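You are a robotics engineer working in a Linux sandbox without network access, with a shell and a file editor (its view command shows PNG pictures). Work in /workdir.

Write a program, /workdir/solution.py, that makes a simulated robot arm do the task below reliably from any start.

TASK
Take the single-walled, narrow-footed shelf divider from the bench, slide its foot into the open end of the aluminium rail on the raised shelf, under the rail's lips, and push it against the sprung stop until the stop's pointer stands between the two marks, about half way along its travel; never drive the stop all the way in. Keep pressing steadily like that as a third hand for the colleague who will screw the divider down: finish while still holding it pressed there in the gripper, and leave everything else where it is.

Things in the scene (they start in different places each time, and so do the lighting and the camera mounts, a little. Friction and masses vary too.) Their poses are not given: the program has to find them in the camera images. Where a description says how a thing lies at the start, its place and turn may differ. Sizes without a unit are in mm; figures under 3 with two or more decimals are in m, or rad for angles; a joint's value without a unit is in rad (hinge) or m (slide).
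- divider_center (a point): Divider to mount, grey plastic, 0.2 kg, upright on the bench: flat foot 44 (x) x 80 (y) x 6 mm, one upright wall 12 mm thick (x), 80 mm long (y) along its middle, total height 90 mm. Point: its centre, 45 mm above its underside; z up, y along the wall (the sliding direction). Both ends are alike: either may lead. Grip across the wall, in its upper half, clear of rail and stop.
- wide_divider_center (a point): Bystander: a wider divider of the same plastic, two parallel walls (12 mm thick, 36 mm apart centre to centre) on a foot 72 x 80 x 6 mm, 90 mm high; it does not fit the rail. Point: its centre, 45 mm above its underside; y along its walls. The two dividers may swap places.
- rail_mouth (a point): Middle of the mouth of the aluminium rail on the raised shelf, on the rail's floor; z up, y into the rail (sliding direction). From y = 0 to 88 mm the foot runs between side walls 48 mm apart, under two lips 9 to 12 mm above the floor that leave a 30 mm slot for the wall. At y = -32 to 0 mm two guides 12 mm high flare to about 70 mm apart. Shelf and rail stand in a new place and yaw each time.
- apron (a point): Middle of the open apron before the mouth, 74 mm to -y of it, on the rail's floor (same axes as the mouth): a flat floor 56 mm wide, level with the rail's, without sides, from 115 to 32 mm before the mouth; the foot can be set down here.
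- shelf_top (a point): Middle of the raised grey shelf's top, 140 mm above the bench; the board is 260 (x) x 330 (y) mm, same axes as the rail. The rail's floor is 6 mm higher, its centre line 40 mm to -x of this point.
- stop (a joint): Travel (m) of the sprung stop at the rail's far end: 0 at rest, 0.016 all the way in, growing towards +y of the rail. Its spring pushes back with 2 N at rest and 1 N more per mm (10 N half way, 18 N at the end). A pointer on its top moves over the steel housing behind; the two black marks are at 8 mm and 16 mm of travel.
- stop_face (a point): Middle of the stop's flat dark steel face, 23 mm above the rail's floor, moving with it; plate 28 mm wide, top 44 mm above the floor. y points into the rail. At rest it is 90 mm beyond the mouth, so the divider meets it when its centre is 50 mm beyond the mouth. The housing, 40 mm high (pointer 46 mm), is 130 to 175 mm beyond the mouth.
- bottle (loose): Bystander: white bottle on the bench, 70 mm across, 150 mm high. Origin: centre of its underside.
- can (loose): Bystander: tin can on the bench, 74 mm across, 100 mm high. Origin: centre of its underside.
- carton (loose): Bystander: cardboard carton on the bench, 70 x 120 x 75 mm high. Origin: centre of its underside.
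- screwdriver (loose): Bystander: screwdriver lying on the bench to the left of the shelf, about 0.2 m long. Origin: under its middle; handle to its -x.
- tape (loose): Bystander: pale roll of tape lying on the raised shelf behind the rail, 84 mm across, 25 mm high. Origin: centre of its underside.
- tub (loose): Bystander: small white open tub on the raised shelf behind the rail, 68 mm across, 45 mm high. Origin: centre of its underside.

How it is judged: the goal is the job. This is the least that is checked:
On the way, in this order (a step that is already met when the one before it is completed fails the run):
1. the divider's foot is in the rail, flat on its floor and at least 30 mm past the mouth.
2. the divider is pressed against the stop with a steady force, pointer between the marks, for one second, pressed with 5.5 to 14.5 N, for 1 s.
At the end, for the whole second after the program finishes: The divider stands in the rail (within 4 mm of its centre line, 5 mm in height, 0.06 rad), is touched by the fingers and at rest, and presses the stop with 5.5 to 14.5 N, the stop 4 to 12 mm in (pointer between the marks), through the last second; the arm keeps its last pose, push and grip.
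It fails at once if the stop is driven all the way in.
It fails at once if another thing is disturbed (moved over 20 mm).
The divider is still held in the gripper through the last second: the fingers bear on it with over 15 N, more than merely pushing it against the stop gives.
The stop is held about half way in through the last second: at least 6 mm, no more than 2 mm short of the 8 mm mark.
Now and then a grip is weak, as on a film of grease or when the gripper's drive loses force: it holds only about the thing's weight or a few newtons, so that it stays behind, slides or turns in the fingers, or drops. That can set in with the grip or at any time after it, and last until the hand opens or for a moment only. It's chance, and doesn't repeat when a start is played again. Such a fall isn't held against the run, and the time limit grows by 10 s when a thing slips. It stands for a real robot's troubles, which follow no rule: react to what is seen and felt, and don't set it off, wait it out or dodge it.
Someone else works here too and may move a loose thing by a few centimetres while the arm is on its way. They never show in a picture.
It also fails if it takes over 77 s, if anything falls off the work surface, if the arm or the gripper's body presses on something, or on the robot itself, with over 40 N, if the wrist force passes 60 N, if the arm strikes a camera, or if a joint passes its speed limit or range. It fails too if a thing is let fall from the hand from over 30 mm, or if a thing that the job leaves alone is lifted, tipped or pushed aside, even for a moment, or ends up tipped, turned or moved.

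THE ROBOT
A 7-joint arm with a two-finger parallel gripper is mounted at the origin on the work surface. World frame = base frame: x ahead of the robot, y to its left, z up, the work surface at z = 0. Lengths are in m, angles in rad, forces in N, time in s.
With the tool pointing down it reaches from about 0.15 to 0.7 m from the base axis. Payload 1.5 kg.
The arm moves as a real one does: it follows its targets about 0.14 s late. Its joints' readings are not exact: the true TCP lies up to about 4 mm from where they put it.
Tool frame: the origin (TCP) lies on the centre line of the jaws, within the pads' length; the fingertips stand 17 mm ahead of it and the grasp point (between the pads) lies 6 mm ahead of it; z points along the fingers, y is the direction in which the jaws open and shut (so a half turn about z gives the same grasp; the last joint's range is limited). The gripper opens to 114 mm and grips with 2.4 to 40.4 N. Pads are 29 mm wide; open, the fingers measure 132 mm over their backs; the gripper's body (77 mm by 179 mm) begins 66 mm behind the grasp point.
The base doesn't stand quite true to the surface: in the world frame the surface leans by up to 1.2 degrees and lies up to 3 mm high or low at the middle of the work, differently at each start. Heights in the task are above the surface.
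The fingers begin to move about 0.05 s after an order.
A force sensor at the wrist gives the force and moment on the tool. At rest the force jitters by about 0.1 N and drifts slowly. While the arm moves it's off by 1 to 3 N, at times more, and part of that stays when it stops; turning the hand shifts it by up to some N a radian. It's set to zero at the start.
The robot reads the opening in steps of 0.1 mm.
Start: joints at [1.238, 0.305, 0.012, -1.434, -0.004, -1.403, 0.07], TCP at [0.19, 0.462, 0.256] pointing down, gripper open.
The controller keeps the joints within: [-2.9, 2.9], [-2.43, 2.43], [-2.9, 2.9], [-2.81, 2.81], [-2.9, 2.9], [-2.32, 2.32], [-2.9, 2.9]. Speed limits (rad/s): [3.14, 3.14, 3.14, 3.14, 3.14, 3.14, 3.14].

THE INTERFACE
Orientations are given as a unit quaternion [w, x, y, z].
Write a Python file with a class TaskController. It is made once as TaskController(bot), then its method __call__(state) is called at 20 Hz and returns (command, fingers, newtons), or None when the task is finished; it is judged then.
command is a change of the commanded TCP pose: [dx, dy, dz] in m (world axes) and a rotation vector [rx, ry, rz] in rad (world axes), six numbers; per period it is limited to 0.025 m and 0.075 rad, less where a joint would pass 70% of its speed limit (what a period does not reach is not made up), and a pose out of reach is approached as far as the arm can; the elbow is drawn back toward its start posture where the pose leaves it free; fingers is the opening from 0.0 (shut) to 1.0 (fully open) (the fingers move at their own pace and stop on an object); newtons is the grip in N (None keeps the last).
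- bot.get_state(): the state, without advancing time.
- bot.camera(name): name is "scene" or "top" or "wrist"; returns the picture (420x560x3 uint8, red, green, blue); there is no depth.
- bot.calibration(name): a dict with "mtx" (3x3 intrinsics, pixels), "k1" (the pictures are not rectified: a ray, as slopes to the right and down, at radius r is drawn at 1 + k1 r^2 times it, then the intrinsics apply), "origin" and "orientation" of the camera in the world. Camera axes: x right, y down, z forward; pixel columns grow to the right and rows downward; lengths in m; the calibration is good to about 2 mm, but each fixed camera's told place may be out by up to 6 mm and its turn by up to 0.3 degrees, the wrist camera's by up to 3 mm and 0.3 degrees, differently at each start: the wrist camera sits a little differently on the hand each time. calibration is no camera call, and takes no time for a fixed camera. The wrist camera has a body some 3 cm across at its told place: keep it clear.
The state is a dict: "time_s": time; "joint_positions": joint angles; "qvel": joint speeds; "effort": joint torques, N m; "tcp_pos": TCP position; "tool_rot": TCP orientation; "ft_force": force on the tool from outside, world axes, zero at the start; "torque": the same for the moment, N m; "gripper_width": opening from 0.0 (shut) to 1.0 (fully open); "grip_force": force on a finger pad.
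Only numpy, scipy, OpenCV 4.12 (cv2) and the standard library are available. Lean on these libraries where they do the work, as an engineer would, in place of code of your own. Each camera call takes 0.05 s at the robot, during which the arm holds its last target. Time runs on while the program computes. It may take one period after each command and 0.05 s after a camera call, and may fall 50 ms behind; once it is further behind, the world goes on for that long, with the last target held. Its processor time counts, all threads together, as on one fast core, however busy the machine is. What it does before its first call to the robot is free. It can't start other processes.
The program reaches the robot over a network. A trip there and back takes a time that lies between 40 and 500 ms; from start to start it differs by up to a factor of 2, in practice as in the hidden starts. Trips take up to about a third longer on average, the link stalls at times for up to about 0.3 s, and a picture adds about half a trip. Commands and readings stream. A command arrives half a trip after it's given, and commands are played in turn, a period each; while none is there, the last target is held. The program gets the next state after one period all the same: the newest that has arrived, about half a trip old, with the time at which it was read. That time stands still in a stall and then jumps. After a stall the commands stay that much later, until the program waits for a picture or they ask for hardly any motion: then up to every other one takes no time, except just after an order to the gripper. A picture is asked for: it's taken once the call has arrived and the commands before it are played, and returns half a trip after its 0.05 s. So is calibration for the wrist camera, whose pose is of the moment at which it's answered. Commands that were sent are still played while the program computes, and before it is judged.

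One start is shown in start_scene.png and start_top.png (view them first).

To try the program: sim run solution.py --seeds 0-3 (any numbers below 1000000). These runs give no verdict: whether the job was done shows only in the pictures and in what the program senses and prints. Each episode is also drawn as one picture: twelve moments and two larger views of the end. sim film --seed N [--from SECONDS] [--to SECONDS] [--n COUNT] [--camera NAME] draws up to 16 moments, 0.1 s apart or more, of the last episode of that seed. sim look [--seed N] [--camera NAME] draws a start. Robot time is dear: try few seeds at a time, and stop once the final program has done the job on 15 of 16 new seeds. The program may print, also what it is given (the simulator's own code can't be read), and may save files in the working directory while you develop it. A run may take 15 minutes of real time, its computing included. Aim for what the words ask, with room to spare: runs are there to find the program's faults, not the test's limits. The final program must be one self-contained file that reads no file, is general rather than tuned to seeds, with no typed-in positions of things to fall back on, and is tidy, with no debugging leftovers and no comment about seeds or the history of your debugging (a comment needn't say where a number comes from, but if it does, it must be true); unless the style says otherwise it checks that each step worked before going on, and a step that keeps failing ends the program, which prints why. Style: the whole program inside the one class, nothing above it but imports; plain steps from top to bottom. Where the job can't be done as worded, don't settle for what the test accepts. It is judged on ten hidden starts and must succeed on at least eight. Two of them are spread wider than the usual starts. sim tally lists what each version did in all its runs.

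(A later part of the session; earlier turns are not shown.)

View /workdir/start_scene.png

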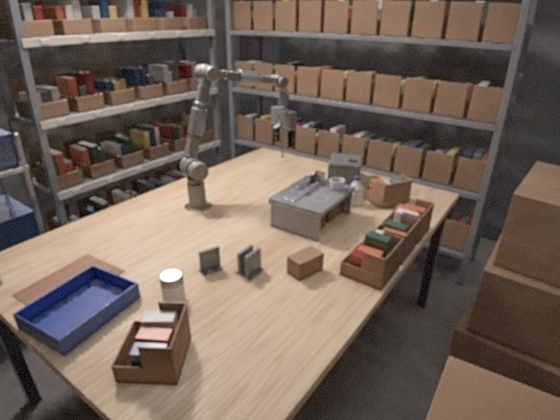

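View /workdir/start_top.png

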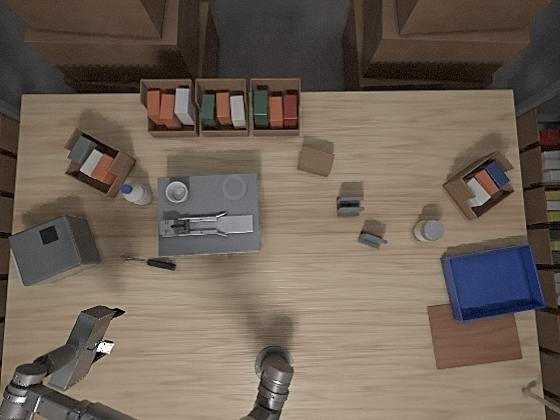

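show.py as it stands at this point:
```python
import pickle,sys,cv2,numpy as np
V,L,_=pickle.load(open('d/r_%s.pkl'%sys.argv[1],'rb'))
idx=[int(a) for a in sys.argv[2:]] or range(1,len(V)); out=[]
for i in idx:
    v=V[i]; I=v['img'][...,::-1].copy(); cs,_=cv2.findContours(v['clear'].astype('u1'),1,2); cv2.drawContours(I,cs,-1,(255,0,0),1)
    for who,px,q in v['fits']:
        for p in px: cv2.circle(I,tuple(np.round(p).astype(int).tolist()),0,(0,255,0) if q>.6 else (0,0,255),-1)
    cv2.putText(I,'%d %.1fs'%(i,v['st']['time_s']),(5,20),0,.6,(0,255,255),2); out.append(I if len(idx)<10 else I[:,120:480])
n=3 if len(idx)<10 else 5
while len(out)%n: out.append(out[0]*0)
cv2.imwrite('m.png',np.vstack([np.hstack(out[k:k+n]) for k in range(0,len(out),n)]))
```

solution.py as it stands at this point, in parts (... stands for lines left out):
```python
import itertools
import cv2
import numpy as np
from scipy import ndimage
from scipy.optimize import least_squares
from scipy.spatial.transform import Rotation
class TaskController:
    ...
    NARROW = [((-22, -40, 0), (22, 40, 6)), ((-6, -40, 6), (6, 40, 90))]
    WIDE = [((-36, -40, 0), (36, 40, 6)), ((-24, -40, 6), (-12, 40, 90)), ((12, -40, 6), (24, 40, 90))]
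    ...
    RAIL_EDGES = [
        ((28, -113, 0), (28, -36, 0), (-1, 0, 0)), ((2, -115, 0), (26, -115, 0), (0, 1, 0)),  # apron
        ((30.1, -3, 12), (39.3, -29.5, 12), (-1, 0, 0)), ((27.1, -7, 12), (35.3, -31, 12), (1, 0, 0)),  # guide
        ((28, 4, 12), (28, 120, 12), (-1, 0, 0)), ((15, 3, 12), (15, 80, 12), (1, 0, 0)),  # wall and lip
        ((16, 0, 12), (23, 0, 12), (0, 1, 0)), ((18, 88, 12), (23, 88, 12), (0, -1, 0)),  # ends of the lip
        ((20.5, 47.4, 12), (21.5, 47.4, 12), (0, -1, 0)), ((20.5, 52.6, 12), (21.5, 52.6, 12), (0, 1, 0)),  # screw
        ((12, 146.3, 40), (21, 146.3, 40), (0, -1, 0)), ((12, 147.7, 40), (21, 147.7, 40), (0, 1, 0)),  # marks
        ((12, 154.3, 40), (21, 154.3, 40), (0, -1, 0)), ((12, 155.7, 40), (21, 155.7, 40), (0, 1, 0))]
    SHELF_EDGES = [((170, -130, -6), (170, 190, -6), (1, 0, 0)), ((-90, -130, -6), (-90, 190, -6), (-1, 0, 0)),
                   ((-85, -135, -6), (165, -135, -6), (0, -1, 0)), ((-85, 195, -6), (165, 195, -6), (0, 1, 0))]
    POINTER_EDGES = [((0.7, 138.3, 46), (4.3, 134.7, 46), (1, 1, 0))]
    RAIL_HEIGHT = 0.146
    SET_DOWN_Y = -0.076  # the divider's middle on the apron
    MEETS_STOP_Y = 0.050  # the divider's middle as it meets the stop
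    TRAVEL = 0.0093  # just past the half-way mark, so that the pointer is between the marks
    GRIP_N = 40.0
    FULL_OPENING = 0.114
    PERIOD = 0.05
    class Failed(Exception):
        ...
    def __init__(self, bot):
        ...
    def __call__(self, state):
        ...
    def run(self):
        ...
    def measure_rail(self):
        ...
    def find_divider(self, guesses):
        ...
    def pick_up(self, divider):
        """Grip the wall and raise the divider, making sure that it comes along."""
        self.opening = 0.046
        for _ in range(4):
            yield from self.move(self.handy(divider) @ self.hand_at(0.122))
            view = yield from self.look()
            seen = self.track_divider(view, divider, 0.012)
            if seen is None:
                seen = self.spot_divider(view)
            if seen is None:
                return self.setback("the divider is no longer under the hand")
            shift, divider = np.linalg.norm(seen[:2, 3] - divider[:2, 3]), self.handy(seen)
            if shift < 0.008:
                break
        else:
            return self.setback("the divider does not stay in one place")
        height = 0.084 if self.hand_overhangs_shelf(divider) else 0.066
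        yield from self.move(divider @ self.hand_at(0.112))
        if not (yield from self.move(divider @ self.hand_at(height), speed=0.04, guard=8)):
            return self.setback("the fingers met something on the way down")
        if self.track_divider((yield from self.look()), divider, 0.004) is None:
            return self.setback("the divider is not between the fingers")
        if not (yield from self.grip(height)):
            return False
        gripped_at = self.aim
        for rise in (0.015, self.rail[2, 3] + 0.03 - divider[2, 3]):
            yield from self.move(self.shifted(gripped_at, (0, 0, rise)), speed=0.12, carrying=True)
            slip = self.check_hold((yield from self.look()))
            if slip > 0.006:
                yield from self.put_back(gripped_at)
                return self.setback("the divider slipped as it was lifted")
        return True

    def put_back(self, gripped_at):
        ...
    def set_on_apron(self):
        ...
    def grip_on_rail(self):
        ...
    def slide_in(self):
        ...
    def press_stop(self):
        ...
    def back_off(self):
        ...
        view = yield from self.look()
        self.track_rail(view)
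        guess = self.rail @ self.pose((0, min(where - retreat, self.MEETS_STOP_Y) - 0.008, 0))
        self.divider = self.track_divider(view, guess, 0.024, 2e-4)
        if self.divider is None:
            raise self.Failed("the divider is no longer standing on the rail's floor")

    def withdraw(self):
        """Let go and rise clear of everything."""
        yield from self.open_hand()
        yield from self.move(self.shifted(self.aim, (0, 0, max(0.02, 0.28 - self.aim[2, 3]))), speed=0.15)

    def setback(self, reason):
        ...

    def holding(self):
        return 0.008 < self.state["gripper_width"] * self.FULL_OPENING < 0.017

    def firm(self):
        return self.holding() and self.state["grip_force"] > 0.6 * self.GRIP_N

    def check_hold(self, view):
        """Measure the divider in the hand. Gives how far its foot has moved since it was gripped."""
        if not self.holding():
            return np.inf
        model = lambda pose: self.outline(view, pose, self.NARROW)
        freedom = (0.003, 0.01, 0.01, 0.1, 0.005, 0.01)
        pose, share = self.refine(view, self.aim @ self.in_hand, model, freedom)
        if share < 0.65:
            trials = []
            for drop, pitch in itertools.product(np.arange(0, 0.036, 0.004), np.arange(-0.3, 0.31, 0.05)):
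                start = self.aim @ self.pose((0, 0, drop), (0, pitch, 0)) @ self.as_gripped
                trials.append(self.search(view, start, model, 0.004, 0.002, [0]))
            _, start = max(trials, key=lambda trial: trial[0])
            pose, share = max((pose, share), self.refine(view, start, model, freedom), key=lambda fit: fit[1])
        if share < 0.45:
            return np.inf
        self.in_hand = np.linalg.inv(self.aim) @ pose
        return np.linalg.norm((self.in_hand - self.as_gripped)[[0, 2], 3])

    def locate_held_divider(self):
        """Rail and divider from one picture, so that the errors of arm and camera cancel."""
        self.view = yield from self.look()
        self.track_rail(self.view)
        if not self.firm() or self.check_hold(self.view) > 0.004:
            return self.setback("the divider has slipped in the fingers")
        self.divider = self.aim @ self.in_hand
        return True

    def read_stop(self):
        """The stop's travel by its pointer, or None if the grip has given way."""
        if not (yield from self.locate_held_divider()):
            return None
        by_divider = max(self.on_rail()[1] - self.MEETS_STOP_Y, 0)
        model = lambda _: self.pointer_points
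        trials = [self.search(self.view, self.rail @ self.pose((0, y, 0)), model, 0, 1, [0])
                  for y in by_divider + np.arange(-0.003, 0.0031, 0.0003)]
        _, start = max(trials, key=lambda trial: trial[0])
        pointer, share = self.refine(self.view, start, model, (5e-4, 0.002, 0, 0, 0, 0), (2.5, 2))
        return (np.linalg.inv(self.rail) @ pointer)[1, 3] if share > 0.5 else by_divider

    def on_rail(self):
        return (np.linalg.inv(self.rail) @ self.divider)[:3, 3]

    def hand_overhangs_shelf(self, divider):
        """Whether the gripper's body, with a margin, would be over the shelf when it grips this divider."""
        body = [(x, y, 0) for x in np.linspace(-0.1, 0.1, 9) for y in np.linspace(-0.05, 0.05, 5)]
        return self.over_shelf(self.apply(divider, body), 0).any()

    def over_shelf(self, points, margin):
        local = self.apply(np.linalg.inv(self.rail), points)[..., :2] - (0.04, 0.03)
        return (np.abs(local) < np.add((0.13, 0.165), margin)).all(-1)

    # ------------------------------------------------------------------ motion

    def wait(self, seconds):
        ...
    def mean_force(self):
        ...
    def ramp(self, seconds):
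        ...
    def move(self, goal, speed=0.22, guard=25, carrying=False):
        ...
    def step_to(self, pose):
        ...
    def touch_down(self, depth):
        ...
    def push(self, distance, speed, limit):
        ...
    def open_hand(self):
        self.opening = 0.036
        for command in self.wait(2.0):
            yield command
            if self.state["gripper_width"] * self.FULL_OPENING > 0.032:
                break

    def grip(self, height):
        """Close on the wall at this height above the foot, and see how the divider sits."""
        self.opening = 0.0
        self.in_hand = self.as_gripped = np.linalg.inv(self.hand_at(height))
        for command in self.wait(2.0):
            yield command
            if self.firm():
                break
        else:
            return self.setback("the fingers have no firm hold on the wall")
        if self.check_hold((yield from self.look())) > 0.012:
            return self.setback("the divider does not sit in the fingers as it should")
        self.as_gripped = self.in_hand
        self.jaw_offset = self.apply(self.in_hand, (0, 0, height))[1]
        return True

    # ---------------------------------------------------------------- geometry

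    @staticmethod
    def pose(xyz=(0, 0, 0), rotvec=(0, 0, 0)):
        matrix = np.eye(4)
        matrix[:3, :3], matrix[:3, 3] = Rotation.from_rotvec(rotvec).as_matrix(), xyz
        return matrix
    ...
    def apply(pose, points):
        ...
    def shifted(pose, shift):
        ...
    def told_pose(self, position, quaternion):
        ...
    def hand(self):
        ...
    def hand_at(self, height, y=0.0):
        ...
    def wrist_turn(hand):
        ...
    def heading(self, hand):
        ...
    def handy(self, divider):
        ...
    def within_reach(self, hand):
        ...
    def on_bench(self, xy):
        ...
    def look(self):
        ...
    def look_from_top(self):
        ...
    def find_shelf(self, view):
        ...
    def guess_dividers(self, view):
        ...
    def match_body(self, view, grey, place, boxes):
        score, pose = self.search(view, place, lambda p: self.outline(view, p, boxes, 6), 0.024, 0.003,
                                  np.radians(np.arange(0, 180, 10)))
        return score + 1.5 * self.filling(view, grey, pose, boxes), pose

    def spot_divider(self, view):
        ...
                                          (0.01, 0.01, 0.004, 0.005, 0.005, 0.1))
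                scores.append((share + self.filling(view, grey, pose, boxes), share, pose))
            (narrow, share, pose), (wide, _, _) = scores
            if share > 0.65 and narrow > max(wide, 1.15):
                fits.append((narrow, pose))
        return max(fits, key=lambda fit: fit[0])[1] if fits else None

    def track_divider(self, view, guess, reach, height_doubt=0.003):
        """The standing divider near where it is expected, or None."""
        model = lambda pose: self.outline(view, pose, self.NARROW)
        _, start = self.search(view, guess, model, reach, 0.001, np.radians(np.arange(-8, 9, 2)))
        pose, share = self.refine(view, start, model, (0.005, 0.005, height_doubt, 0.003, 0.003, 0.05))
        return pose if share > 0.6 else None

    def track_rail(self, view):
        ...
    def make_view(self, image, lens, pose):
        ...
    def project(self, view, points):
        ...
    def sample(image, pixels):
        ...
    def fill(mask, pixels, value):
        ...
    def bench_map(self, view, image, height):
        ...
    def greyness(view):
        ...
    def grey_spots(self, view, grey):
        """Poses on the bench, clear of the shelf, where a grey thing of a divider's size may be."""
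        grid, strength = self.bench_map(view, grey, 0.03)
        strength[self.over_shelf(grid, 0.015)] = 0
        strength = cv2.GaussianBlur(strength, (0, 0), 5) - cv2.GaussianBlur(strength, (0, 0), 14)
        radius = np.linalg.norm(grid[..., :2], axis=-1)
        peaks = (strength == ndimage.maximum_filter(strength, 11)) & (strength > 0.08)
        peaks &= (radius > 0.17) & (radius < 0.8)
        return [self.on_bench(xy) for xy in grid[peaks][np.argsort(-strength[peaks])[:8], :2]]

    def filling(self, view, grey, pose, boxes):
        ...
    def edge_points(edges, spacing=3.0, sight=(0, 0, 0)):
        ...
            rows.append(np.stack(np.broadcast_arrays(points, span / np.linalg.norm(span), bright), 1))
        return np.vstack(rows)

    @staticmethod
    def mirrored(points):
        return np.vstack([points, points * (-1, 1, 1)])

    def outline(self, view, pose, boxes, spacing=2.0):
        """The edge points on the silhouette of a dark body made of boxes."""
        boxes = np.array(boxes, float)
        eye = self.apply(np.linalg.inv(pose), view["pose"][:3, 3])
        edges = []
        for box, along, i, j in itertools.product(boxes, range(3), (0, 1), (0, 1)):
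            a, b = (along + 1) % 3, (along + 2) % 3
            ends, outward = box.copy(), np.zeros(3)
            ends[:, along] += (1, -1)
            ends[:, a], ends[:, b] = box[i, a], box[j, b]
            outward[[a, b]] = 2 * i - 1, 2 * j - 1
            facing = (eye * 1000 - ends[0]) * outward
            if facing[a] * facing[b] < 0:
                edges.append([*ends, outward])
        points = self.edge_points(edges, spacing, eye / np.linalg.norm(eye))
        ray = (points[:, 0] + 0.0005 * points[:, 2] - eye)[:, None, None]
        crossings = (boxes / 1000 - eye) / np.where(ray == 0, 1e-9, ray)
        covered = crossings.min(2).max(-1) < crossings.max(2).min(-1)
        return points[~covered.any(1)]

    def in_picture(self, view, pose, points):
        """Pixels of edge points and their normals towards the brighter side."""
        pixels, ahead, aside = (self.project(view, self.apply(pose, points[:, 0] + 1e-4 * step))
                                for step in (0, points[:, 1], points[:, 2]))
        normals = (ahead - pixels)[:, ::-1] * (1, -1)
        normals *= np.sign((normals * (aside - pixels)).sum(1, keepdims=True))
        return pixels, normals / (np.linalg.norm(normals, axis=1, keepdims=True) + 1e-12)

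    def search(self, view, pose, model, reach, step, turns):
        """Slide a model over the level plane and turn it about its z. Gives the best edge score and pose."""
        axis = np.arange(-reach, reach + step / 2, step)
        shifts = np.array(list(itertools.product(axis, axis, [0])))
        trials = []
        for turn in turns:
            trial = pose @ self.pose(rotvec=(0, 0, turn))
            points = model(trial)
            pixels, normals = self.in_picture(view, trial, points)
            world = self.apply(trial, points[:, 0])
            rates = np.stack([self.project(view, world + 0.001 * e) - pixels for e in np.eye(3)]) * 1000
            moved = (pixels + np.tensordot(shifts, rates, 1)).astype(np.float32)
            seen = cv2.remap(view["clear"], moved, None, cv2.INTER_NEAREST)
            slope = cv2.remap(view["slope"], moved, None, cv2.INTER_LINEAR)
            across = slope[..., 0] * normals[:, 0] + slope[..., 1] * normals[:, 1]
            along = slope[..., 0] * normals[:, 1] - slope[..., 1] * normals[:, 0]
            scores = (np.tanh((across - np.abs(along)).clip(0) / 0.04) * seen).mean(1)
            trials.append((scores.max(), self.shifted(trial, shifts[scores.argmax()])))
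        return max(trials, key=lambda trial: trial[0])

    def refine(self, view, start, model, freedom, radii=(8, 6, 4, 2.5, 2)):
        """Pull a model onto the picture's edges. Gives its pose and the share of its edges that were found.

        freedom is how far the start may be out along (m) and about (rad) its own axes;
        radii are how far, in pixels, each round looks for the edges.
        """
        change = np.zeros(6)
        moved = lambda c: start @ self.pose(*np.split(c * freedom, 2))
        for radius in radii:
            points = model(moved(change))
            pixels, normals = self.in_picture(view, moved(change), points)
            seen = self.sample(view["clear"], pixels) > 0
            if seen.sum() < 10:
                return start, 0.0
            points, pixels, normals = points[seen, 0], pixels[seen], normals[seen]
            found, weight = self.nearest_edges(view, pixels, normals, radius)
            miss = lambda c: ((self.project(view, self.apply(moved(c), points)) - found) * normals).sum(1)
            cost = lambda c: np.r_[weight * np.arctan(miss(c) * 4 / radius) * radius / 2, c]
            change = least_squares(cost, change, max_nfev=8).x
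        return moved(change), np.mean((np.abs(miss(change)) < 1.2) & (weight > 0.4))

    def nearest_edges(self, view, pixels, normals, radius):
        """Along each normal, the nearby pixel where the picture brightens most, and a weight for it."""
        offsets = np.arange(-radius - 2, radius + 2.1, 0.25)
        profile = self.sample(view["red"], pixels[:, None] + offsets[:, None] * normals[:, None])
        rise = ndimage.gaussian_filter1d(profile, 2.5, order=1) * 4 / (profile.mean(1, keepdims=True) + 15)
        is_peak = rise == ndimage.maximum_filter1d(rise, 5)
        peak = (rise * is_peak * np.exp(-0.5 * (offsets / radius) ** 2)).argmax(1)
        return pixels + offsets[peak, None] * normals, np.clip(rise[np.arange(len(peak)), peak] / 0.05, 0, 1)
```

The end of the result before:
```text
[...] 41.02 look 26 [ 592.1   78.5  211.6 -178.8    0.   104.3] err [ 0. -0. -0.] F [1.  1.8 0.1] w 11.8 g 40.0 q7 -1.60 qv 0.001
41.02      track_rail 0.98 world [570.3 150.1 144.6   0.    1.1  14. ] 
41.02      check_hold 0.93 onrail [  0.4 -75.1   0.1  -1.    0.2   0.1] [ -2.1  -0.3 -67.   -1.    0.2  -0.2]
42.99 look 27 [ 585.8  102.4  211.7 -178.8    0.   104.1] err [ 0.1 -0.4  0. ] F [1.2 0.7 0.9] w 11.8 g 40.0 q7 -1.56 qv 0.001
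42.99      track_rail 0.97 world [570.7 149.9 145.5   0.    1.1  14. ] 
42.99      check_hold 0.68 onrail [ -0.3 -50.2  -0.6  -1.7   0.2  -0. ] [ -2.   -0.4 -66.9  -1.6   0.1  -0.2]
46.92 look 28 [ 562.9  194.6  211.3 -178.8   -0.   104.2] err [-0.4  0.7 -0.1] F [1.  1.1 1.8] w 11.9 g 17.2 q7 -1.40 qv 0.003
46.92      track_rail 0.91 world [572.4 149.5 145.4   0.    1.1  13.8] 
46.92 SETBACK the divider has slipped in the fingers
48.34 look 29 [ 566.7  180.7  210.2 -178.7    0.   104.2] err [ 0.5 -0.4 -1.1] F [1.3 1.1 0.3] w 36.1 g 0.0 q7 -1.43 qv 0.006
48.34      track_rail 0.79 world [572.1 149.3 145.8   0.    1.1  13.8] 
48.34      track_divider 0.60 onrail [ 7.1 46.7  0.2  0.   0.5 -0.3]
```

```bash
cd /workdir; python3 show.py 571_160 5 6 8 9 12 14 27 28 29; python3 -c "
import pickle,numpy as np
V,L,_=pickle.load(open('d/r_571_160.pkl','rb'))
print(' '.join('%.2f:%.0f/%.1f'%(s['time_s'],s['grip_force'],s['gripper_width']*114) for s,a,o in L if 12.2<s['time_s']<14 or 31.5<s['time_s']<34 or 42<s['time_s']<47.5))
np.set_printoptions(precision=1,suppress=True)
for s,a,o in L:
  if 22.4<s['time_s']<24.3 or 43<s['time_s']<47 and int(s['time_s']*20)%3==0: print('%.2f'%s['time_s'],s['tcp_pos']*1e3,a[:3,3]*1e3,s['ft_force'])
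"
```

View /workdir/m.png

```text
12.39:0/46.0 12.44:0/46.0 12.49:0/45.6 12.54:0/42.2 12.59:0/37.4 12.64:0/31.9 12.69:0/26.4 12.74:0/20.8 12.79:0/15.2 12.84:40/11.8 12.89:40/11.8 12.94:40/11.8 12.99:40/11.8 13.04:40/11.8 13.09:40/11.8 13.14:40/11.8 13.37:40/11.8 13.42:40/11.8 13.47:40/11.8 13.52:40/11.8 13.57:40/11.8 13.62:40/11.8 13.67:40/11.8 13.72:40/11.8 13.77:40/11.8 13.82:40/11.8 13.87:40/11.8 13.92:40/11.8 13.97:40/11.8 31.65:0/36.1 31.70:0/36.1 31.75:0/36.1 31.80:0/36.1 31.85:0/36.1 31.90:0/36.1 31.95:0/35.8 32.00:0/32.9 32.05:0/28.2 32.10:0/22.8 32.15:0/17.4 32.20:13/11.9 32.25:40/11.8 32.30:40/11.8 32.35:40/11.8 32.40:14/11.9 32.45:11/11.9 32.50:11/11.9 32.55:11/11.9 32.78:11/11.9 32.83:11/11.9 32.88:11/11.9 32.93:11/11.9 32.98:11/11.9 33.03:11/11.9 33.26:11/11.9 33.31:11/11.9 33.36:11/11.9 33.41:11/11.9 33.46:11/11.9 33.51:11/11.9 33.56:11/11.9 33.61:11/11.9 33.66:11/11.9 33.71:11/11.9 33.76:11/11.9 33.81:11/11.9 33.86:11/11.9 33.91:0/12.4 33.96:0/15.8 42.02:40/11.8 42.07:40/11.8 42.12:40/11.8 42.17:40/11.8 42.22:40/11.8 42.27:40/11.8 42.32:40/11.8 42.37:40/11.8 42.42:40/11.8 42.47:40/11.8 42.52:40/11.8 42.57:40/11.8 42.62:40/11.8 42.67:40/11.8 42.72:40/11.8 42.77:40/11.8 42.82:40/11.8 43.04:40/11.8 43.09:40/11.8 43.14:40/11.8 43.19:40/11.8 43.24:40/11.8 43.29:40/11.8 43.34:40/11.8 43.39:40/11.8 43.44:40/11.8 43.49:40/11.8 43.54:40/11.8 43.59:40/11.8 43.64:40/11.8 43.69:40/11.8 43.74:40/11.8 43.79:40/11.8 43.84:40/11.8 43.89:40/11.8 43.94:21/11.9 43.99:18/11.9 44.04:17/11.9 44.09:17/11.9 44.14:17/11.9 44.19:17/11.9 44.24:17/11.9 44.29:17/11.9 44.34:17/11.9 44.39:17/11.9 44.44:17/11.9 44.49:17/11.9 44.54:17/11.9 44.59:17/11.9 44.64:17/11.9 44.69:17/11.9 44.74:17/11.9 44.79:17/11.9 44.84:17/11.9 44.89:17/11.9 44.94:17/11.9 44.99:17/11.9 45.04:17/11.9 45.09:17/11.9 45.14:17/11.9 45.19:17/11.9 45.24:17/11.9 45.29:17/11.9 45.34:17/11.9 45.39:17/11.9 45.44:17/11.9 45.49:17/11.9 45.54:17/11.9 45.59:17/11.9 45.64:17/11.9 45.69:17/11.9 45.74:17/11.9 45.79:17/11.9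 45.84:17/11.9 45.89:17/11.9 45.94:17/11.9 45.99:17/11.9 46.04:17/11.9 46.09:17/11.9 46.14:17/11.9 46.19:17/11.9 46.24:17/11.9 46.29:17/11.9 46.34:17/11.9 46.39:17/11.9 46.44:17/11.9 46.49:17/11.9 46.54:17/11.9 46.59:17/11.9 46.64:17/11.9 46.69:17/11.9 46.74:17/11.9 46.98:17/11.9 47.02:17/11.9 47.08:17/11.9 47.12:17/11.9 47.17:17/11.9 47.23:17/11.9 47.27:17/11.9 47.33:17/11.9 47.38:17/11.9 47.42:17/11.9 47.48:17/11.9
22.61 [592.2  73.1 217.6] [592.1  73.1 217.4] [ 1.4  1.4 -2.2]
22.66 [592.4  73.1 217.7] [592.1  73.1 217.4] [ 1.3  1.2 -2.1]
22.71 [592.6  73.1 217.9] [592.1  73.1 217.4] [ 1.2  1.3 -2.3]
22.76 [592.7  73.1 218.1] [592.1  73.1 217. ] [ 1.3  1.3 -2.1]
22.81 [592.8  73.1 218.2] [592.1  73.1 216.6] [ 1.3  1.5 -2.2]
22.86 [592.9  73.1 218.3] [592.1  73.1 216.2] [ 1.4  1.5 -2.1]
22.91 [592.9  73.1 218.3] [592.1  73.1 215.8] [ 1.4  1.5 -2.2]
22.96 [592.9  73.1 218.2] [592.1  73.1 215.4] [ 1.3  1.5 -2.1]
23.01 [592.9  73.1 218. ] [592.1  73.1 215. ] [ 1.3  1.4 -2.1]
23.06 [593.   73.1 217.8] [592.1  73.1 214.6] [ 1.1  1.5 -2.3]
23.11 [593.3  73.2 217.6] [592.1  73.1 214.2] [ 1.1  1.6 -2.5]
23.16 [593.4  73.2 217.4] [592.1  73.1 213.8] [ 1.3  1.3 -2.3]
23.21 [593.7  73.2 217.2] [592.1  73.1 213.4] [ 1.4  1.5 -2.2]
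23.26 [593.9  73.3 217. ] [592.1  73.1 213. ] [ 1.3  1.5 -2.3]
23.31 [594.   73.3 216.9] [592.1  73.1 212.6] [ 1.2  1.4 -1.4]
23.36 [594.1  73.2 216.9] [592.1  73.1 212.2] [ 0.9  1.5 -0.8]
23.41 [594.2  73.2 216.8] [592.1  73.1 211.8] [ 0.8  1.4 -0.2]
23.46 [594.4  73.2 216.8] [592.1  73.1 211.4] [0.8 1.6 1.2]
23.51 [594.3  73.2 216.7] [592.1  73.1 211.4] [0.8 1.7 3.1]
23.56 [594.3  73.2 216.7] [592.1  73.1 211.4] [0.4 1.9 5. ]
23.61 [594.3  73.3 216.6] [592.1  73.1 211.4] [0.3 2.  6.9]
23.66 [594.4  73.4 216.4] [592.1  73.1 211.4] [-0.6  1.   2.5]
23.71 [595.7  73.8 214.3] [592.1  73.1 211.4] [ 1.5  1.1 -1. ]
23.76 [595.3  73.7 213.2] [592.1  73.1 211.4] [ 1.3  1.3 -0. ]
23.81 [593.8  73.4 212.8] [592.1  73.1 211.4] [ 1.3  0.7 -0.1]
23.86 [592.9  73.1 212.5] [592.1  73.1 211.4] [ 0.6  1.3 -0.1]
23.91 [593.5  73.1 212.4] [592.1  73.1 211.4] [ 1.3  1.3 -0.1]
23.96 [593.7  73.2 212.3] [592.1  73.1 211.4] [ 1.6  1.5 -0.1]
24.01 [593.6  73.2 212.2] [592.1  73.1 211.4] [ 1.4  1.6 -0. ]
24.06 [593.4  73.2 212.2] [592.1  73.1 211.4] [ 1.3  1.4 -0.2]
24.11 [593.3  73.2 212.1] [592.1  73.1 211.4] [ 1.3  1.4 -0.1]
24.16 [593.1  73.2 212.1] [592.1  73.1 211.4] [1.2 1.3 0. ]
24.21 [593.   73.2 212. ] [592.7  73.2 211.9] [1.2 1.3 0.1]
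43.09 [585.8 102.4 211.7] [585.8 102.4 211.7] [1.3 0.8 0.9]
43.24 [585.7 102.6 211.7] [586.  102.4 211.7] [1.2 0.7 0.9]
43.39 [585.7 102.7 211.7] [586.  102.5 211.7] [1.3 0.6 1. ]
43.54 [585.7 102.8 211.7] [585.9 102.9 211.7] [1.2 0.8 0.9]
43.69 [585.7 102.9 211.7] [585.6 104.  211.7] [1.3 0.6 0.9]
43.84 [585.6 103.5 211.7] [585.  106.3 211.7] [1.4 0.9 0.9]
43.99 [585.3 104.9 211.7] [584.2 109.7 211.7] [1.3 0.7 1.3]
44.14 [584.8 107.4 211.7] [583.  114.4 211.7] [1.3 0.5 1.2]
44.29 [584.2 110.9 211.7] [581.6 120.2 211.7] [1.  0.9 1. ]
44.44 [583.1 115.6 211.4] [579.9 127.  211.7] [1.8 0.2 1.4]
44.59 [581.4 121.4 211.2] [578.  134.6 211.7] [1.4 0.4 1.3]
44.74 [579.4 129.  211.3] [576.  142.6 211.7] [1.4 0.8 0.6]
44.89 [577.3 136.9 211.3] [574.  150.9 211.7] [1.6 0.5 0.6]
45.04 [575.3 145.  211.3] [571.9 159.1 211.7] [ 1.8  0.8 -0.2]
45.19 [573.3 153.2 211.3] [570.  166.9 211.7] [1.3 1.4 0.4]
45.34 [571.2 161.  211.3] [568.2 173.9 211.7] [1.3 0.7 0.8]
45.49 [569.3 168.1 211.4] [566.7 180.1 211.7] [1.2 0.4 1.3]
45.64 [567.4 174.7 211.4] [565.4 185.2 211.7] [2.4 0.4 0.8]
45.79 [565.8 181.2 211.5] [564.5 189.  211.6] [ 2.7  1.3 -1.6]
45.94 [564.7 186.2 212.5] [563.8 191.6 211.5] [ 2.5  1.2 -1.1]
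46.09 [563.9 189.7 213. ] [563.4 193.1 211.4] [ 2.   1.5 -0.7]
46.24 [563.5 191.7 212.9] [563.3 193.8 211.4] [1.6 0.8 1.3]
46.39 [563.2 193.2 212.4] [563.3 193.9 211.4] [1.3 0.9 1.3]
46.54 [563.  194.1 211.7] [563.3 193.9 211.4] [1.2 0.6 1.6]
46.69 [562.9 194.5 211.4] [563.3 193.9 211.4] [1.3 0.8 1.5]
46.98 [562.9 194.6 211.2] [563.  194.  211.2] [1.1 1.1 1.9]
```

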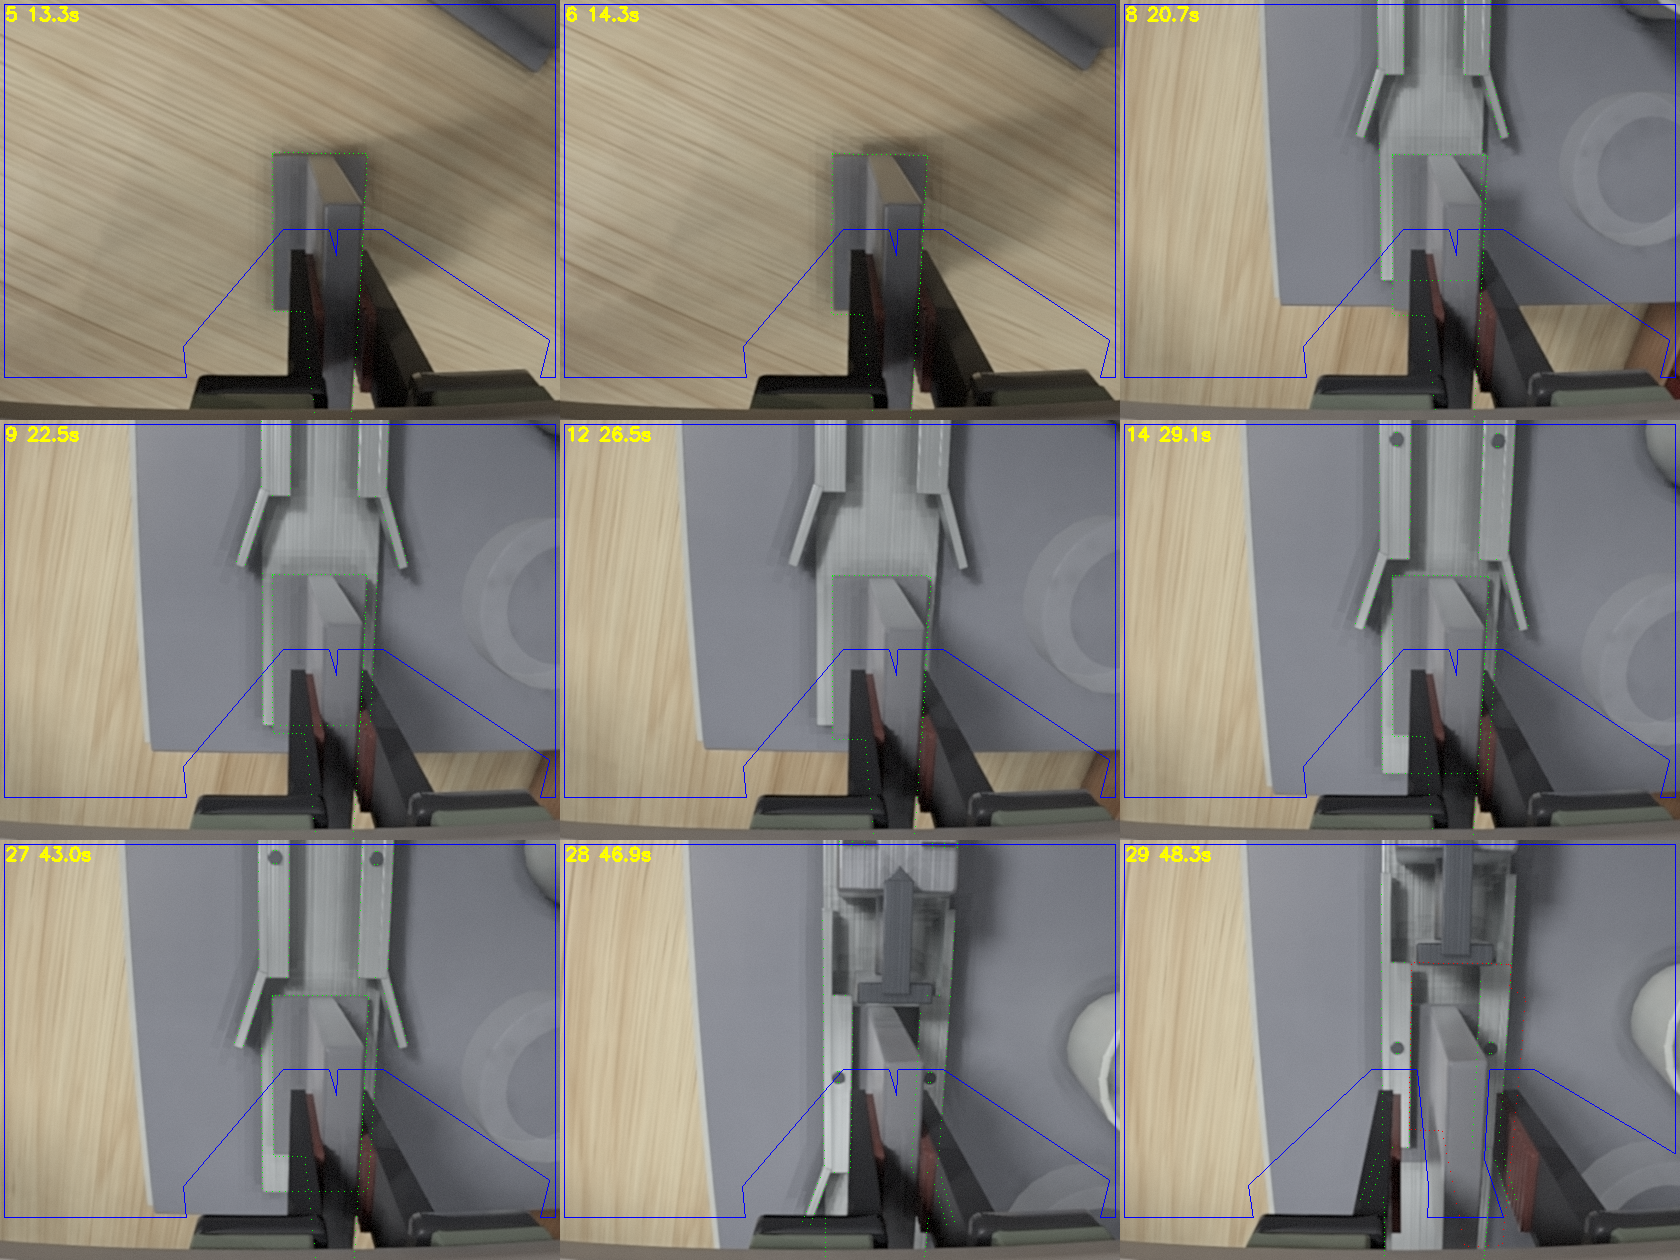

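```bash
cd /workdir; python3 - <<'E'
s=open('solution.py').read()
def rep(a,b):
    global s
    assert s.count(a)==1,a
    s=s.replace(a,b)
def between(a,b,new):
    global s
    i=s.index(a); j=s.index(b,i); s=s[:i]+new+s[j:]
between("        if self.track_divider((yield from self.look()), divider, 0.004)","    def withdraw",'''        self.divider = self.track_divider((yield from self.look()), divider, 0.004)
        if self.divider is None:
            return self.setback("the divider is not between the fingers")
        if not (yield from self.grip()):
            return False
        gripped_at = self.aim
        yield from self.move(self.shifted(gripped_at, (0, 0, 0.015)))
        if self.check_hold((yield from self.look())) > 0.005 or not self.firm():
            yield from self.touch_down(0.017)
            return self.setback("the divider is not held fast as it is lifted")
        return True

    def set_on_apron(self):
        """Carry the divider over the apron and lower it until it stands there."""
        over_apron = lambda gap: self.rail @ self.pose((0, self.SET_DOWN_Y, gap)) @ np.linalg.inv(self.in_hand)
        raised = self.shifted(self.aim, (0, 0, over_apron(0.04)[2, 3] - self.aim[2, 3]))
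        for goal in (raised, over_apron(0.04)):
            if not (yield from self.move(goal, guard=15, carrying=True)):
                return self.setback("the divider was lost or met something on the way")
        view = yield from self.look()
        self.track_rail(view)
        self.check_hold(view)
        yield from self.move(over_apron(0.003), speed=0.06, guard=8, carrying=True)
        if self.holding():
            yield from self.touch_down(0.03)
        yield from self.open_hand()
        return (yield from self.find_on_rail(0.075))

    def find_on_rail(self, height):
        """Raise the open hand to this height over the rail's floor and see where the divider stands."""
        y = np.clip(self.on_rail(self.aim)[1], self.SET_DOWN_Y, 0.03)
        yield from self.move(self.shifted(self.aim, (0, 0, max(0, height + 0.006 - self.on_rail(self.aim)[2]))))
        view = yield from self.look()
        self.track_rail(view)
        model = lambda pose: self.clear_of_lips(pose, self.outline(view, pose, self.NARROW))
        trials = [self.search(view, self.rail @ self.pose((0, y, 0)), model, 0.008, 0.001, np.radians([-6, -3, 0, 3, 6]))
                  for y in np.arange(-0.1, 0.05, 0.016)]
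        _, start = max(trials, key=lambda trial: trial[0])
        self.divider, share = self.refine(view, start, model, (0.005, 0.005, 0.0002, 0.001, 0.001, 0.05))
        return share > 0.55 or self.setback("the divider is not standing on the rail's floor")

    def grip_on_rail(self):
        """Take a fresh, low grip on the divider as it stands flat on the rail's floor."""
        if not (yield from self.move(self.divider @ self.hand_at(0.06), speed=0.05, guard=10)):
            return self.setback("the fingers met something on the way down")
        self.track_rail((yield from self.look()))
        self.tare = yield from self.mean_force()
        return (yield from self.grip())

    def slide_in(self):
        """Line the foot up with the rail, then slide it under the lips to just short of the stop."""
        for goal_y in (-0.05, self.MEETS_STOP_Y - 0.006):
            x, y, _ = self.on_rail(self.aim @ self.in_hand)
            if goal_y < y:
                continue
            if y < -0.042:
                along = self.rail[:3, :3].T @ (self.aim @ self.in_hand)[:3, 1]
                turn = self.pose(rotvec=(0, 0, -np.arctan2(along[0], along[1])))
                yield from self.move(self.shifted(self.aim, -x * self.rail[:3, 0]) @ turn)
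            if not (yield from self.push(goal_y - y, speed=0.04, limit=8)):
                return self.setback("the foot jams on its way in")
            self.track_rail((yield from self.look()))
            if not (self.firm() or (yield from self.close_hand())):
                return False
        return True

    def press_stop(self):
        """Push until the pointer is between the marks, and see that it stays there."""
        remaining = self.MEETS_STOP_Y + self.TRAVEL - self.on_rail(self.aim @ self.in_hand)[1] - 0.001
        for _ in range(6):
            if not (yield from self.push(remaining, speed=0.012, limit=17)):
                return self.setback("the stop pushes back too hard")
            yield from self.wait(0.5)
            readings = []
            while len(readings) < 3:
                travel = yield from self.read_stop()
                if travel is None:
                    return False
                if abs(travel - self.TRAVEL) > 0.001:
                    break
                readings.append(travel)
            force = (self.tare - self.state["ft_force"]) @ self.rail[:3, 1]
            if len(readings) == 3 and np.ptp(readings) < 0.0006 and 5.5 < force < 17:
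                print(f"Holding the stop {travel * 1000:.1f} mm in; the wrist feels {force:.1f} N.")
                return True
            remaining = np.clip(self.TRAVEL - travel, -0.004, 0.004)
        return self.setback("the pointer does not settle between the marks")

    def back_off(self):
        """Take the load off the stop or a jam, let go, and see where the divider stands."""
        retreat = np.clip(self.on_rail(self.aim @ self.in_hand)[1] - self.SET_DOWN_Y, 0, 0.018)
        yield from self.move(self.shifted(self.aim, -retreat * self.rail[:3, 1]), speed=0.03)
        yield from self.wait(0.3)
        yield from self.open_hand()
        for height in (0.112, 0.16):
            if (yield from self.find_on_rail(height)):
                return
        raise self.Failed("the divider is no longer standing on the rail's floor")

''')
rep("        y = np.clip(self.on_rail(self.aim)[1], self.SET_DOWN_Y, 0.03)\n","")
between("    def check_hold","    def hand_overhangs",'''    def check_hold(self, view):
        """Gives how far the divider has moved in the hand, and notes its new pose if it clearly has."""
        if not self.holding():
            return np.inf
        model = lambda pose: self.outline(view, pose, self.NARROW)
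        freedom = (0.0003, 0.01, 0.01, 0.03, 0.002, 0.003)
        pose, share = self.refine(view, self.aim @ self.in_hand, model, freedom, (4, 2.5, 2))
        if share < 0.75:
            trials = []
            for drop, pitch in itertools.product(np.arange(0, 0.036, 0.003), np.arange(-0.4, 0.41, 0.04)):
                start = self.aim @ self.pose((0, 0, drop), (0, pitch, 0)) @ self.in_hand
                trials.append(self.search(view, start, model, 0.001, 0.001, [0]))
            other, other_share = self.refine(view, max(trials, key=lambda trial: trial[0])[1], model, freedom)
            if other_share > share + 0.15:
                pose, share = other, other_share
        if share < 0.4:
            return np.inf
        in_hand = np.linalg.inv(self.aim) @ pose
        slip = np.linalg.norm(in_hand[:3, 3] - self.in_hand[:3, 3])
        if slip > 0.004:
            self.in_hand = in_hand
        return slip

    def read_stop(self):
        """The stop's travel by its pointer, or None if the divider does not keep up with the hand."""
        view = yield from self.look()
        self.track_rail(view)
        model = lambda _: self.pointer_points
        trials = [self.search(view, self.rail @ self.pose((0, y, 0)), model, 0.0004, 0.0004, [0])
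                  for y in np.arange(0, 0.0161, 0.0008)]
        _, start = max(trials, key=lambda trial: trial[0])
        pointer, share = self.refine(view, start, model, (0.0005, 0.002, 0, 0, 0, 0), (2.5, 2))
        travel = self.on_rail(pointer)[1]
        lag = self.on_rail(self.aim @ self.in_hand)[1] - self.MEETS_STOP_Y - travel
        if share < 0.4:
            self.setback("the pointer cannot be made out")
        elif lag > 0.005 or not self.firm():
            self.setback("the grip gives way against the stop")
        else:
            return travel

    def on_rail(self, pose):
        return (np.linalg.inv(self.rail) @ pose)[:3, 3]

    def clear_of_lips(self, pose, points):
        """Those of a divider's edge points that the rail's lips do not hide."""
        x, y, z = self.apply(np.linalg.inv(self.rail) @ pose, points[:, 0]).T
        return points[(np.abs(x) < 0.013) | (y < -0.01) | (z > 0.012)]

''')
between("    def grip(self, height)","    # ---------------------------------------------------------------- geometry",'''    def close_hand(self):
        """Close on the wall. A hold that is not firm is let go and taken anew."""
        for _ in range(4):
            if not self.opening:
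                yield from self.open_hand()
            self.opening = 0.0
            for command in self.wait(1.5):
                yield command
                if self.firm():
                    break
            self.view = yield from self.look()
            if self.firm():
                return True
            self.setback("the fingers have no firm hold on the wall")
            if not self.holding():
                break
        return False

    def grip(self):
        """Grip the standing divider and note how it sits, the jaws having drawn it to their middle."""
        in_hand = np.linalg.inv(self.aim) @ self.divider
        if not (yield from self.close_hand()):
            return False
        model = lambda pose: self.clear_of_lips(pose, self.outline(self.view, pose, self.NARROW))
        pose, share = self.refine(self.view, self.aim @ in_hand, model, (0.003, 0.001, 0.0003, 0.001, 0.005, 0.02))
        self.in_hand = np.linalg.inv(self.aim) @ pose if share > 0.6 else in_hand
        self.jaw_offset = self.apply(self.in_hand, (0, 0, 0.065))[1]
        return True

''')
rep("        self.divider = self.track_divider((yield from self.look()), divider, 0.004)","        self.divider = self.track_divider((yield from self.look()), divider, 0.004)")
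rep("def track_divider(self, view, guess, reach, height_doubt=0.003)","def track_divider(self, view, guess, reach)")
rep("(0.005, 0.005, height_doubt,","(0.005, 0.005, 0.003,")
rep('< 0.025:\n                break','< 0.035:\n                break')
rep('''                edges.append([*ends, outward])
''','''                edges.append([*ends, outward])
            elif facing[a] > 0 and ends[:, 2].min() == boxes[..., 2].max():
                edges.append([*ends, np.zeros(3)])
''')
rep("return points[~covered.any(1)]","return points[~covered.any(1) | ~points[:, 2].any(1)]")
rep('"""The edge points on the silhouette of a dark body made of boxes."""','"""Edge points of a dark body made of boxes: its silhouette, and its top edges, which have no brighter side."""')
rep("normals *= np.sign((normals * (aside - pixels)).sum(1, keepdims=True))","normals[(normals * (aside - pixels)).sum(1) < 0] *= -1")
rep("            along = slope[..., 0]","            across = np.where(points[:, 2].any(1), across, np.abs(across))\n            along = slope[..., 0]")
rep('''            points, pixels, normals = points[seen, 0], pixels[seen], normals[seen]
            found, weight = self.nearest_edges(view, pixels, normals, radius)
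''','''            points, sided, pixels, normals = points[seen, 0], points[seen, 2].any(1), pixels[seen], normals[seen]
            found, weight = self.nearest_edges(view, pixels, normals, sided, radius)
''')
rep("def nearest_edges(self, view, pixels, normals, radius)","def nearest_edges(self, view, pixels, normals, sided, radius)")
rep("        is_peak =","        rise[~sided] = np.abs(rise[~sided])\n        is_peak =")
rep("& (weight > 0.4))","& (weight > 0.3))")
# the top picture is too coarse for inner edges
rep("lambda p: self.outline(view, p, boxes, 6), 0.024","lambda p: self.outline(view, p, boxes, 6, False), 0.024")
rep("def outline(self, view, pose, boxes, spacing=2.0)","def outline(self, view, pose, boxes, spacing=2.0, top_edges=True)")
rep("elif facing[a] > 0 and","elif top_edges and facing[a] > 0 and")
rep("(radius < 0.8)\n","(radius < 0.8) & (grid[..., 0] > 0.2)\n")
rep("self.over_shelf(grid, 0.015)","self.over_shelf(grid, 0.025)")
open('solution.py','w').write(s)
E
cat > t4.py <<'E'
import pickle,time,sys
from solution import *
np.set_printoptions(precision=1,suppress=True,linewidth=200)
def six(P): return np.r_[P[:3,3]*1000,np.degrees(Rotation.from_matrix(P[:3,:3]).as_euler('xyz'))]
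T=TaskController(None); V,L,mount=pickle.load(open('d/r_571_160.pkl','rb'))
def mk(i):
    v=V[i]; w=T.make_view(v['img'],v['lens'],v['pose']); w['clear']=v['clear'].astype('f4'); T.state=v['st']; T.aim=T.hand(); T.rail=v['rail']; return w
o=T.refine
def rf(*a):
    p,q=o(*a); print('   ',round(q,2),six(np.linalg.inv(T.aim@T.pose(rotvec=np.array([1,1,0])*np.pi/2**.5))@p),six(np.linalg.inv(T.rail)@p)); return p,q
T.refine=rf
for i in (3,4):
    w=mk(i); d=T.track_divider(w,T.aim@np.linalg.inv(T.hand_at(.122 if i==3 else .066)),.008)
ih=np.linalg.inv(T.aim)@d
w=mk(5); p,q=T.refine(w,T.aim@ih,lambda p:T.outline(w,p,T.NARROW),(0.003, 0.001, 0.0003, 0.001, 0.005, 0.02)); ih=np.linalg.inv(T.aim)@p
for i in (6,7,8,9):
    w=mk(i); T.in_hand=ih; print(i,T.check_hold(w))
for i in (6,8):
    w=mk(i); T.in_hand=T.pose((0,0,-.012))@ih; t=time.process_time(); print(i,'faked',T.check_hold(w),time.process_time()-t)
    T.in_hand=T.pose(rotvec=(0,.2,0))@ih; print(i,'faked',T.check_hold(w))
def none(*a,**k): yield from ()
T.move=none
for i in (10,15,19,29):
    w=mk(i)
    def lk():
        yield from (); return w
    T.look=lk; t=time.process_time(); list(T.find_on_rail(.1)); print(i,time.process_time()-t)
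w=mk(28); T.in_hand=ih; list(T.read_stop())
E
python3 t4.py
```

```text
    0.86 [   0.3    0.7 -126.3    0.1    0.1    0.1] [-266.4 -418.5 -150.9   -0.     0.3  -76.9]
    0.87 [  0.7   0.  -72.6   0.1   0.    0.6] [-266.2 -419.2 -151.2    0.1    0.3  -76.3]
    0.94 [ -2.2  -0.  -72.2   0.2   0.2  -0.3] [-266.5 -416.7 -151.3    0.2    0.5  -77.8]
    0.81 [ -2.3  -0.5 -70.8  -0.3   0.2  -0.5] [-268.1 -415.9 -134.3   -0.3    0.5  -77.4]
6 0.001508125990802531
    0.97 [ -2.2  -0.3 -71.8  -0.    0.3  -0.2] [-270.  -417.4   23.6    0.     0.5  -77.7]
7 0.0005280513264713672
    0.86 [ -2.2  -0.4 -69.8  -0.4   0.2  -0.3] [  0.  -76.1  31.2   2.4  -0.2   0.1]
8 0.0024190566940568542
    0.75 [ -2.2  -0.2 -69.8  -0.8   0.2  -0.2] [ -1.1 -75.6   2.4   2.7   0.1   0.1]
9 0.0023818338103128614
    0.78 [ -2.3  -0.5 -71.6   1.    0.2  -0.5] [-268.1 -415.9 -135.1    1.     0.5  -77.4]
6 faked 0.011408612652684696 0.021205205000000005
    0.65 [ -2.1  12.7 -72.9  10.6   0.3  -0.2] [-255.1 -413.1 -136.4   10.5    0.6  -77.1]
    0.8 [ -2.3  -0.5 -70.6  -0.3   0.2  -0.4] [-268.1 -416.  -134.1   -0.4    0.5  -77.3]
6 faked 0.0026289160233808266
    0.87 [ -2.2  -0.4 -70.2   0.4   0.2  -0.3] [  0.  -76.   30.9   3.2  -0.2   0.1]
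8 faked 0.009979773956473958 0.02191716500000007
    0.56 [ -2.2  12.4 -73.    9.6   0.1  -0.2] [  0.  -63.1  28.7  12.4  -0.3   0.2]
    0.73 [  -3.4   -9.6 -123.4   -6.3    0.1   -0.2] [ -0.7 -82.7 -22.7  -3.6  -0.3   0.1]
8 faked 0.05780255072338465
    0.92 [ -1.7  75.8 -71.7  -3.5   0.2  -0.4] [ 0.   0.1  0.1  0.  -0.  -0.1]
    0.84 [ -0.1  -1.6 -67.   -3.5   0.3   0.2] [  2.1 -77.5   0.   -0.    0.1   0.6]
10 0.1790468869999997
    0.95 [ -2.1  63.4 -66.2   0.    0.1  -0.5] [-0.3  0.  -0.   0.  -0.  -0.1]
    0.88 [ -3.6  -1.  -66.3   0.    0.3  -0.2] [ -1.  -64.4   0.   -0.    0.1   0.3]
15 0.1718671279999997
    0.91 [ -0.8  75.7 -66.5   0.1  -0.3  -0.4] [-0.2 -0.3 -0.2  0.  -0.  -0.1]
    0.9 [ -0.8   1.1 -66.7   0.1  -0.2   0. ] [  0.5 -74.5  -0.1  -0.    0.1   0.4]
19 0.17489475
    0.79 [ -1.1 -31.7 -64.5   0.1  -0.1  -0.4] [-0.4 -0.1  0.3  0.  -0.  -0. ]
    0.71 [ -1.   14.9 -64.5   0.1  -0.1  -0.4] [-0.3 46.6 -0.1 -0.   0.   0. ]
29 0.1844376219999999
    0.93 [ -0.5 -46.1 -65.8   0.   -0.1  -0.4] [ 1.5 -0.8 -0.   0.  -0.  -0.1]
    1.0 [ -0.1 -46.4 -65.8   0.   -0.1  -0.4] [ 0.3 -0.3  0.  -0.   0.   0. ]
46.9 s: the grip gives way against the stop.
```

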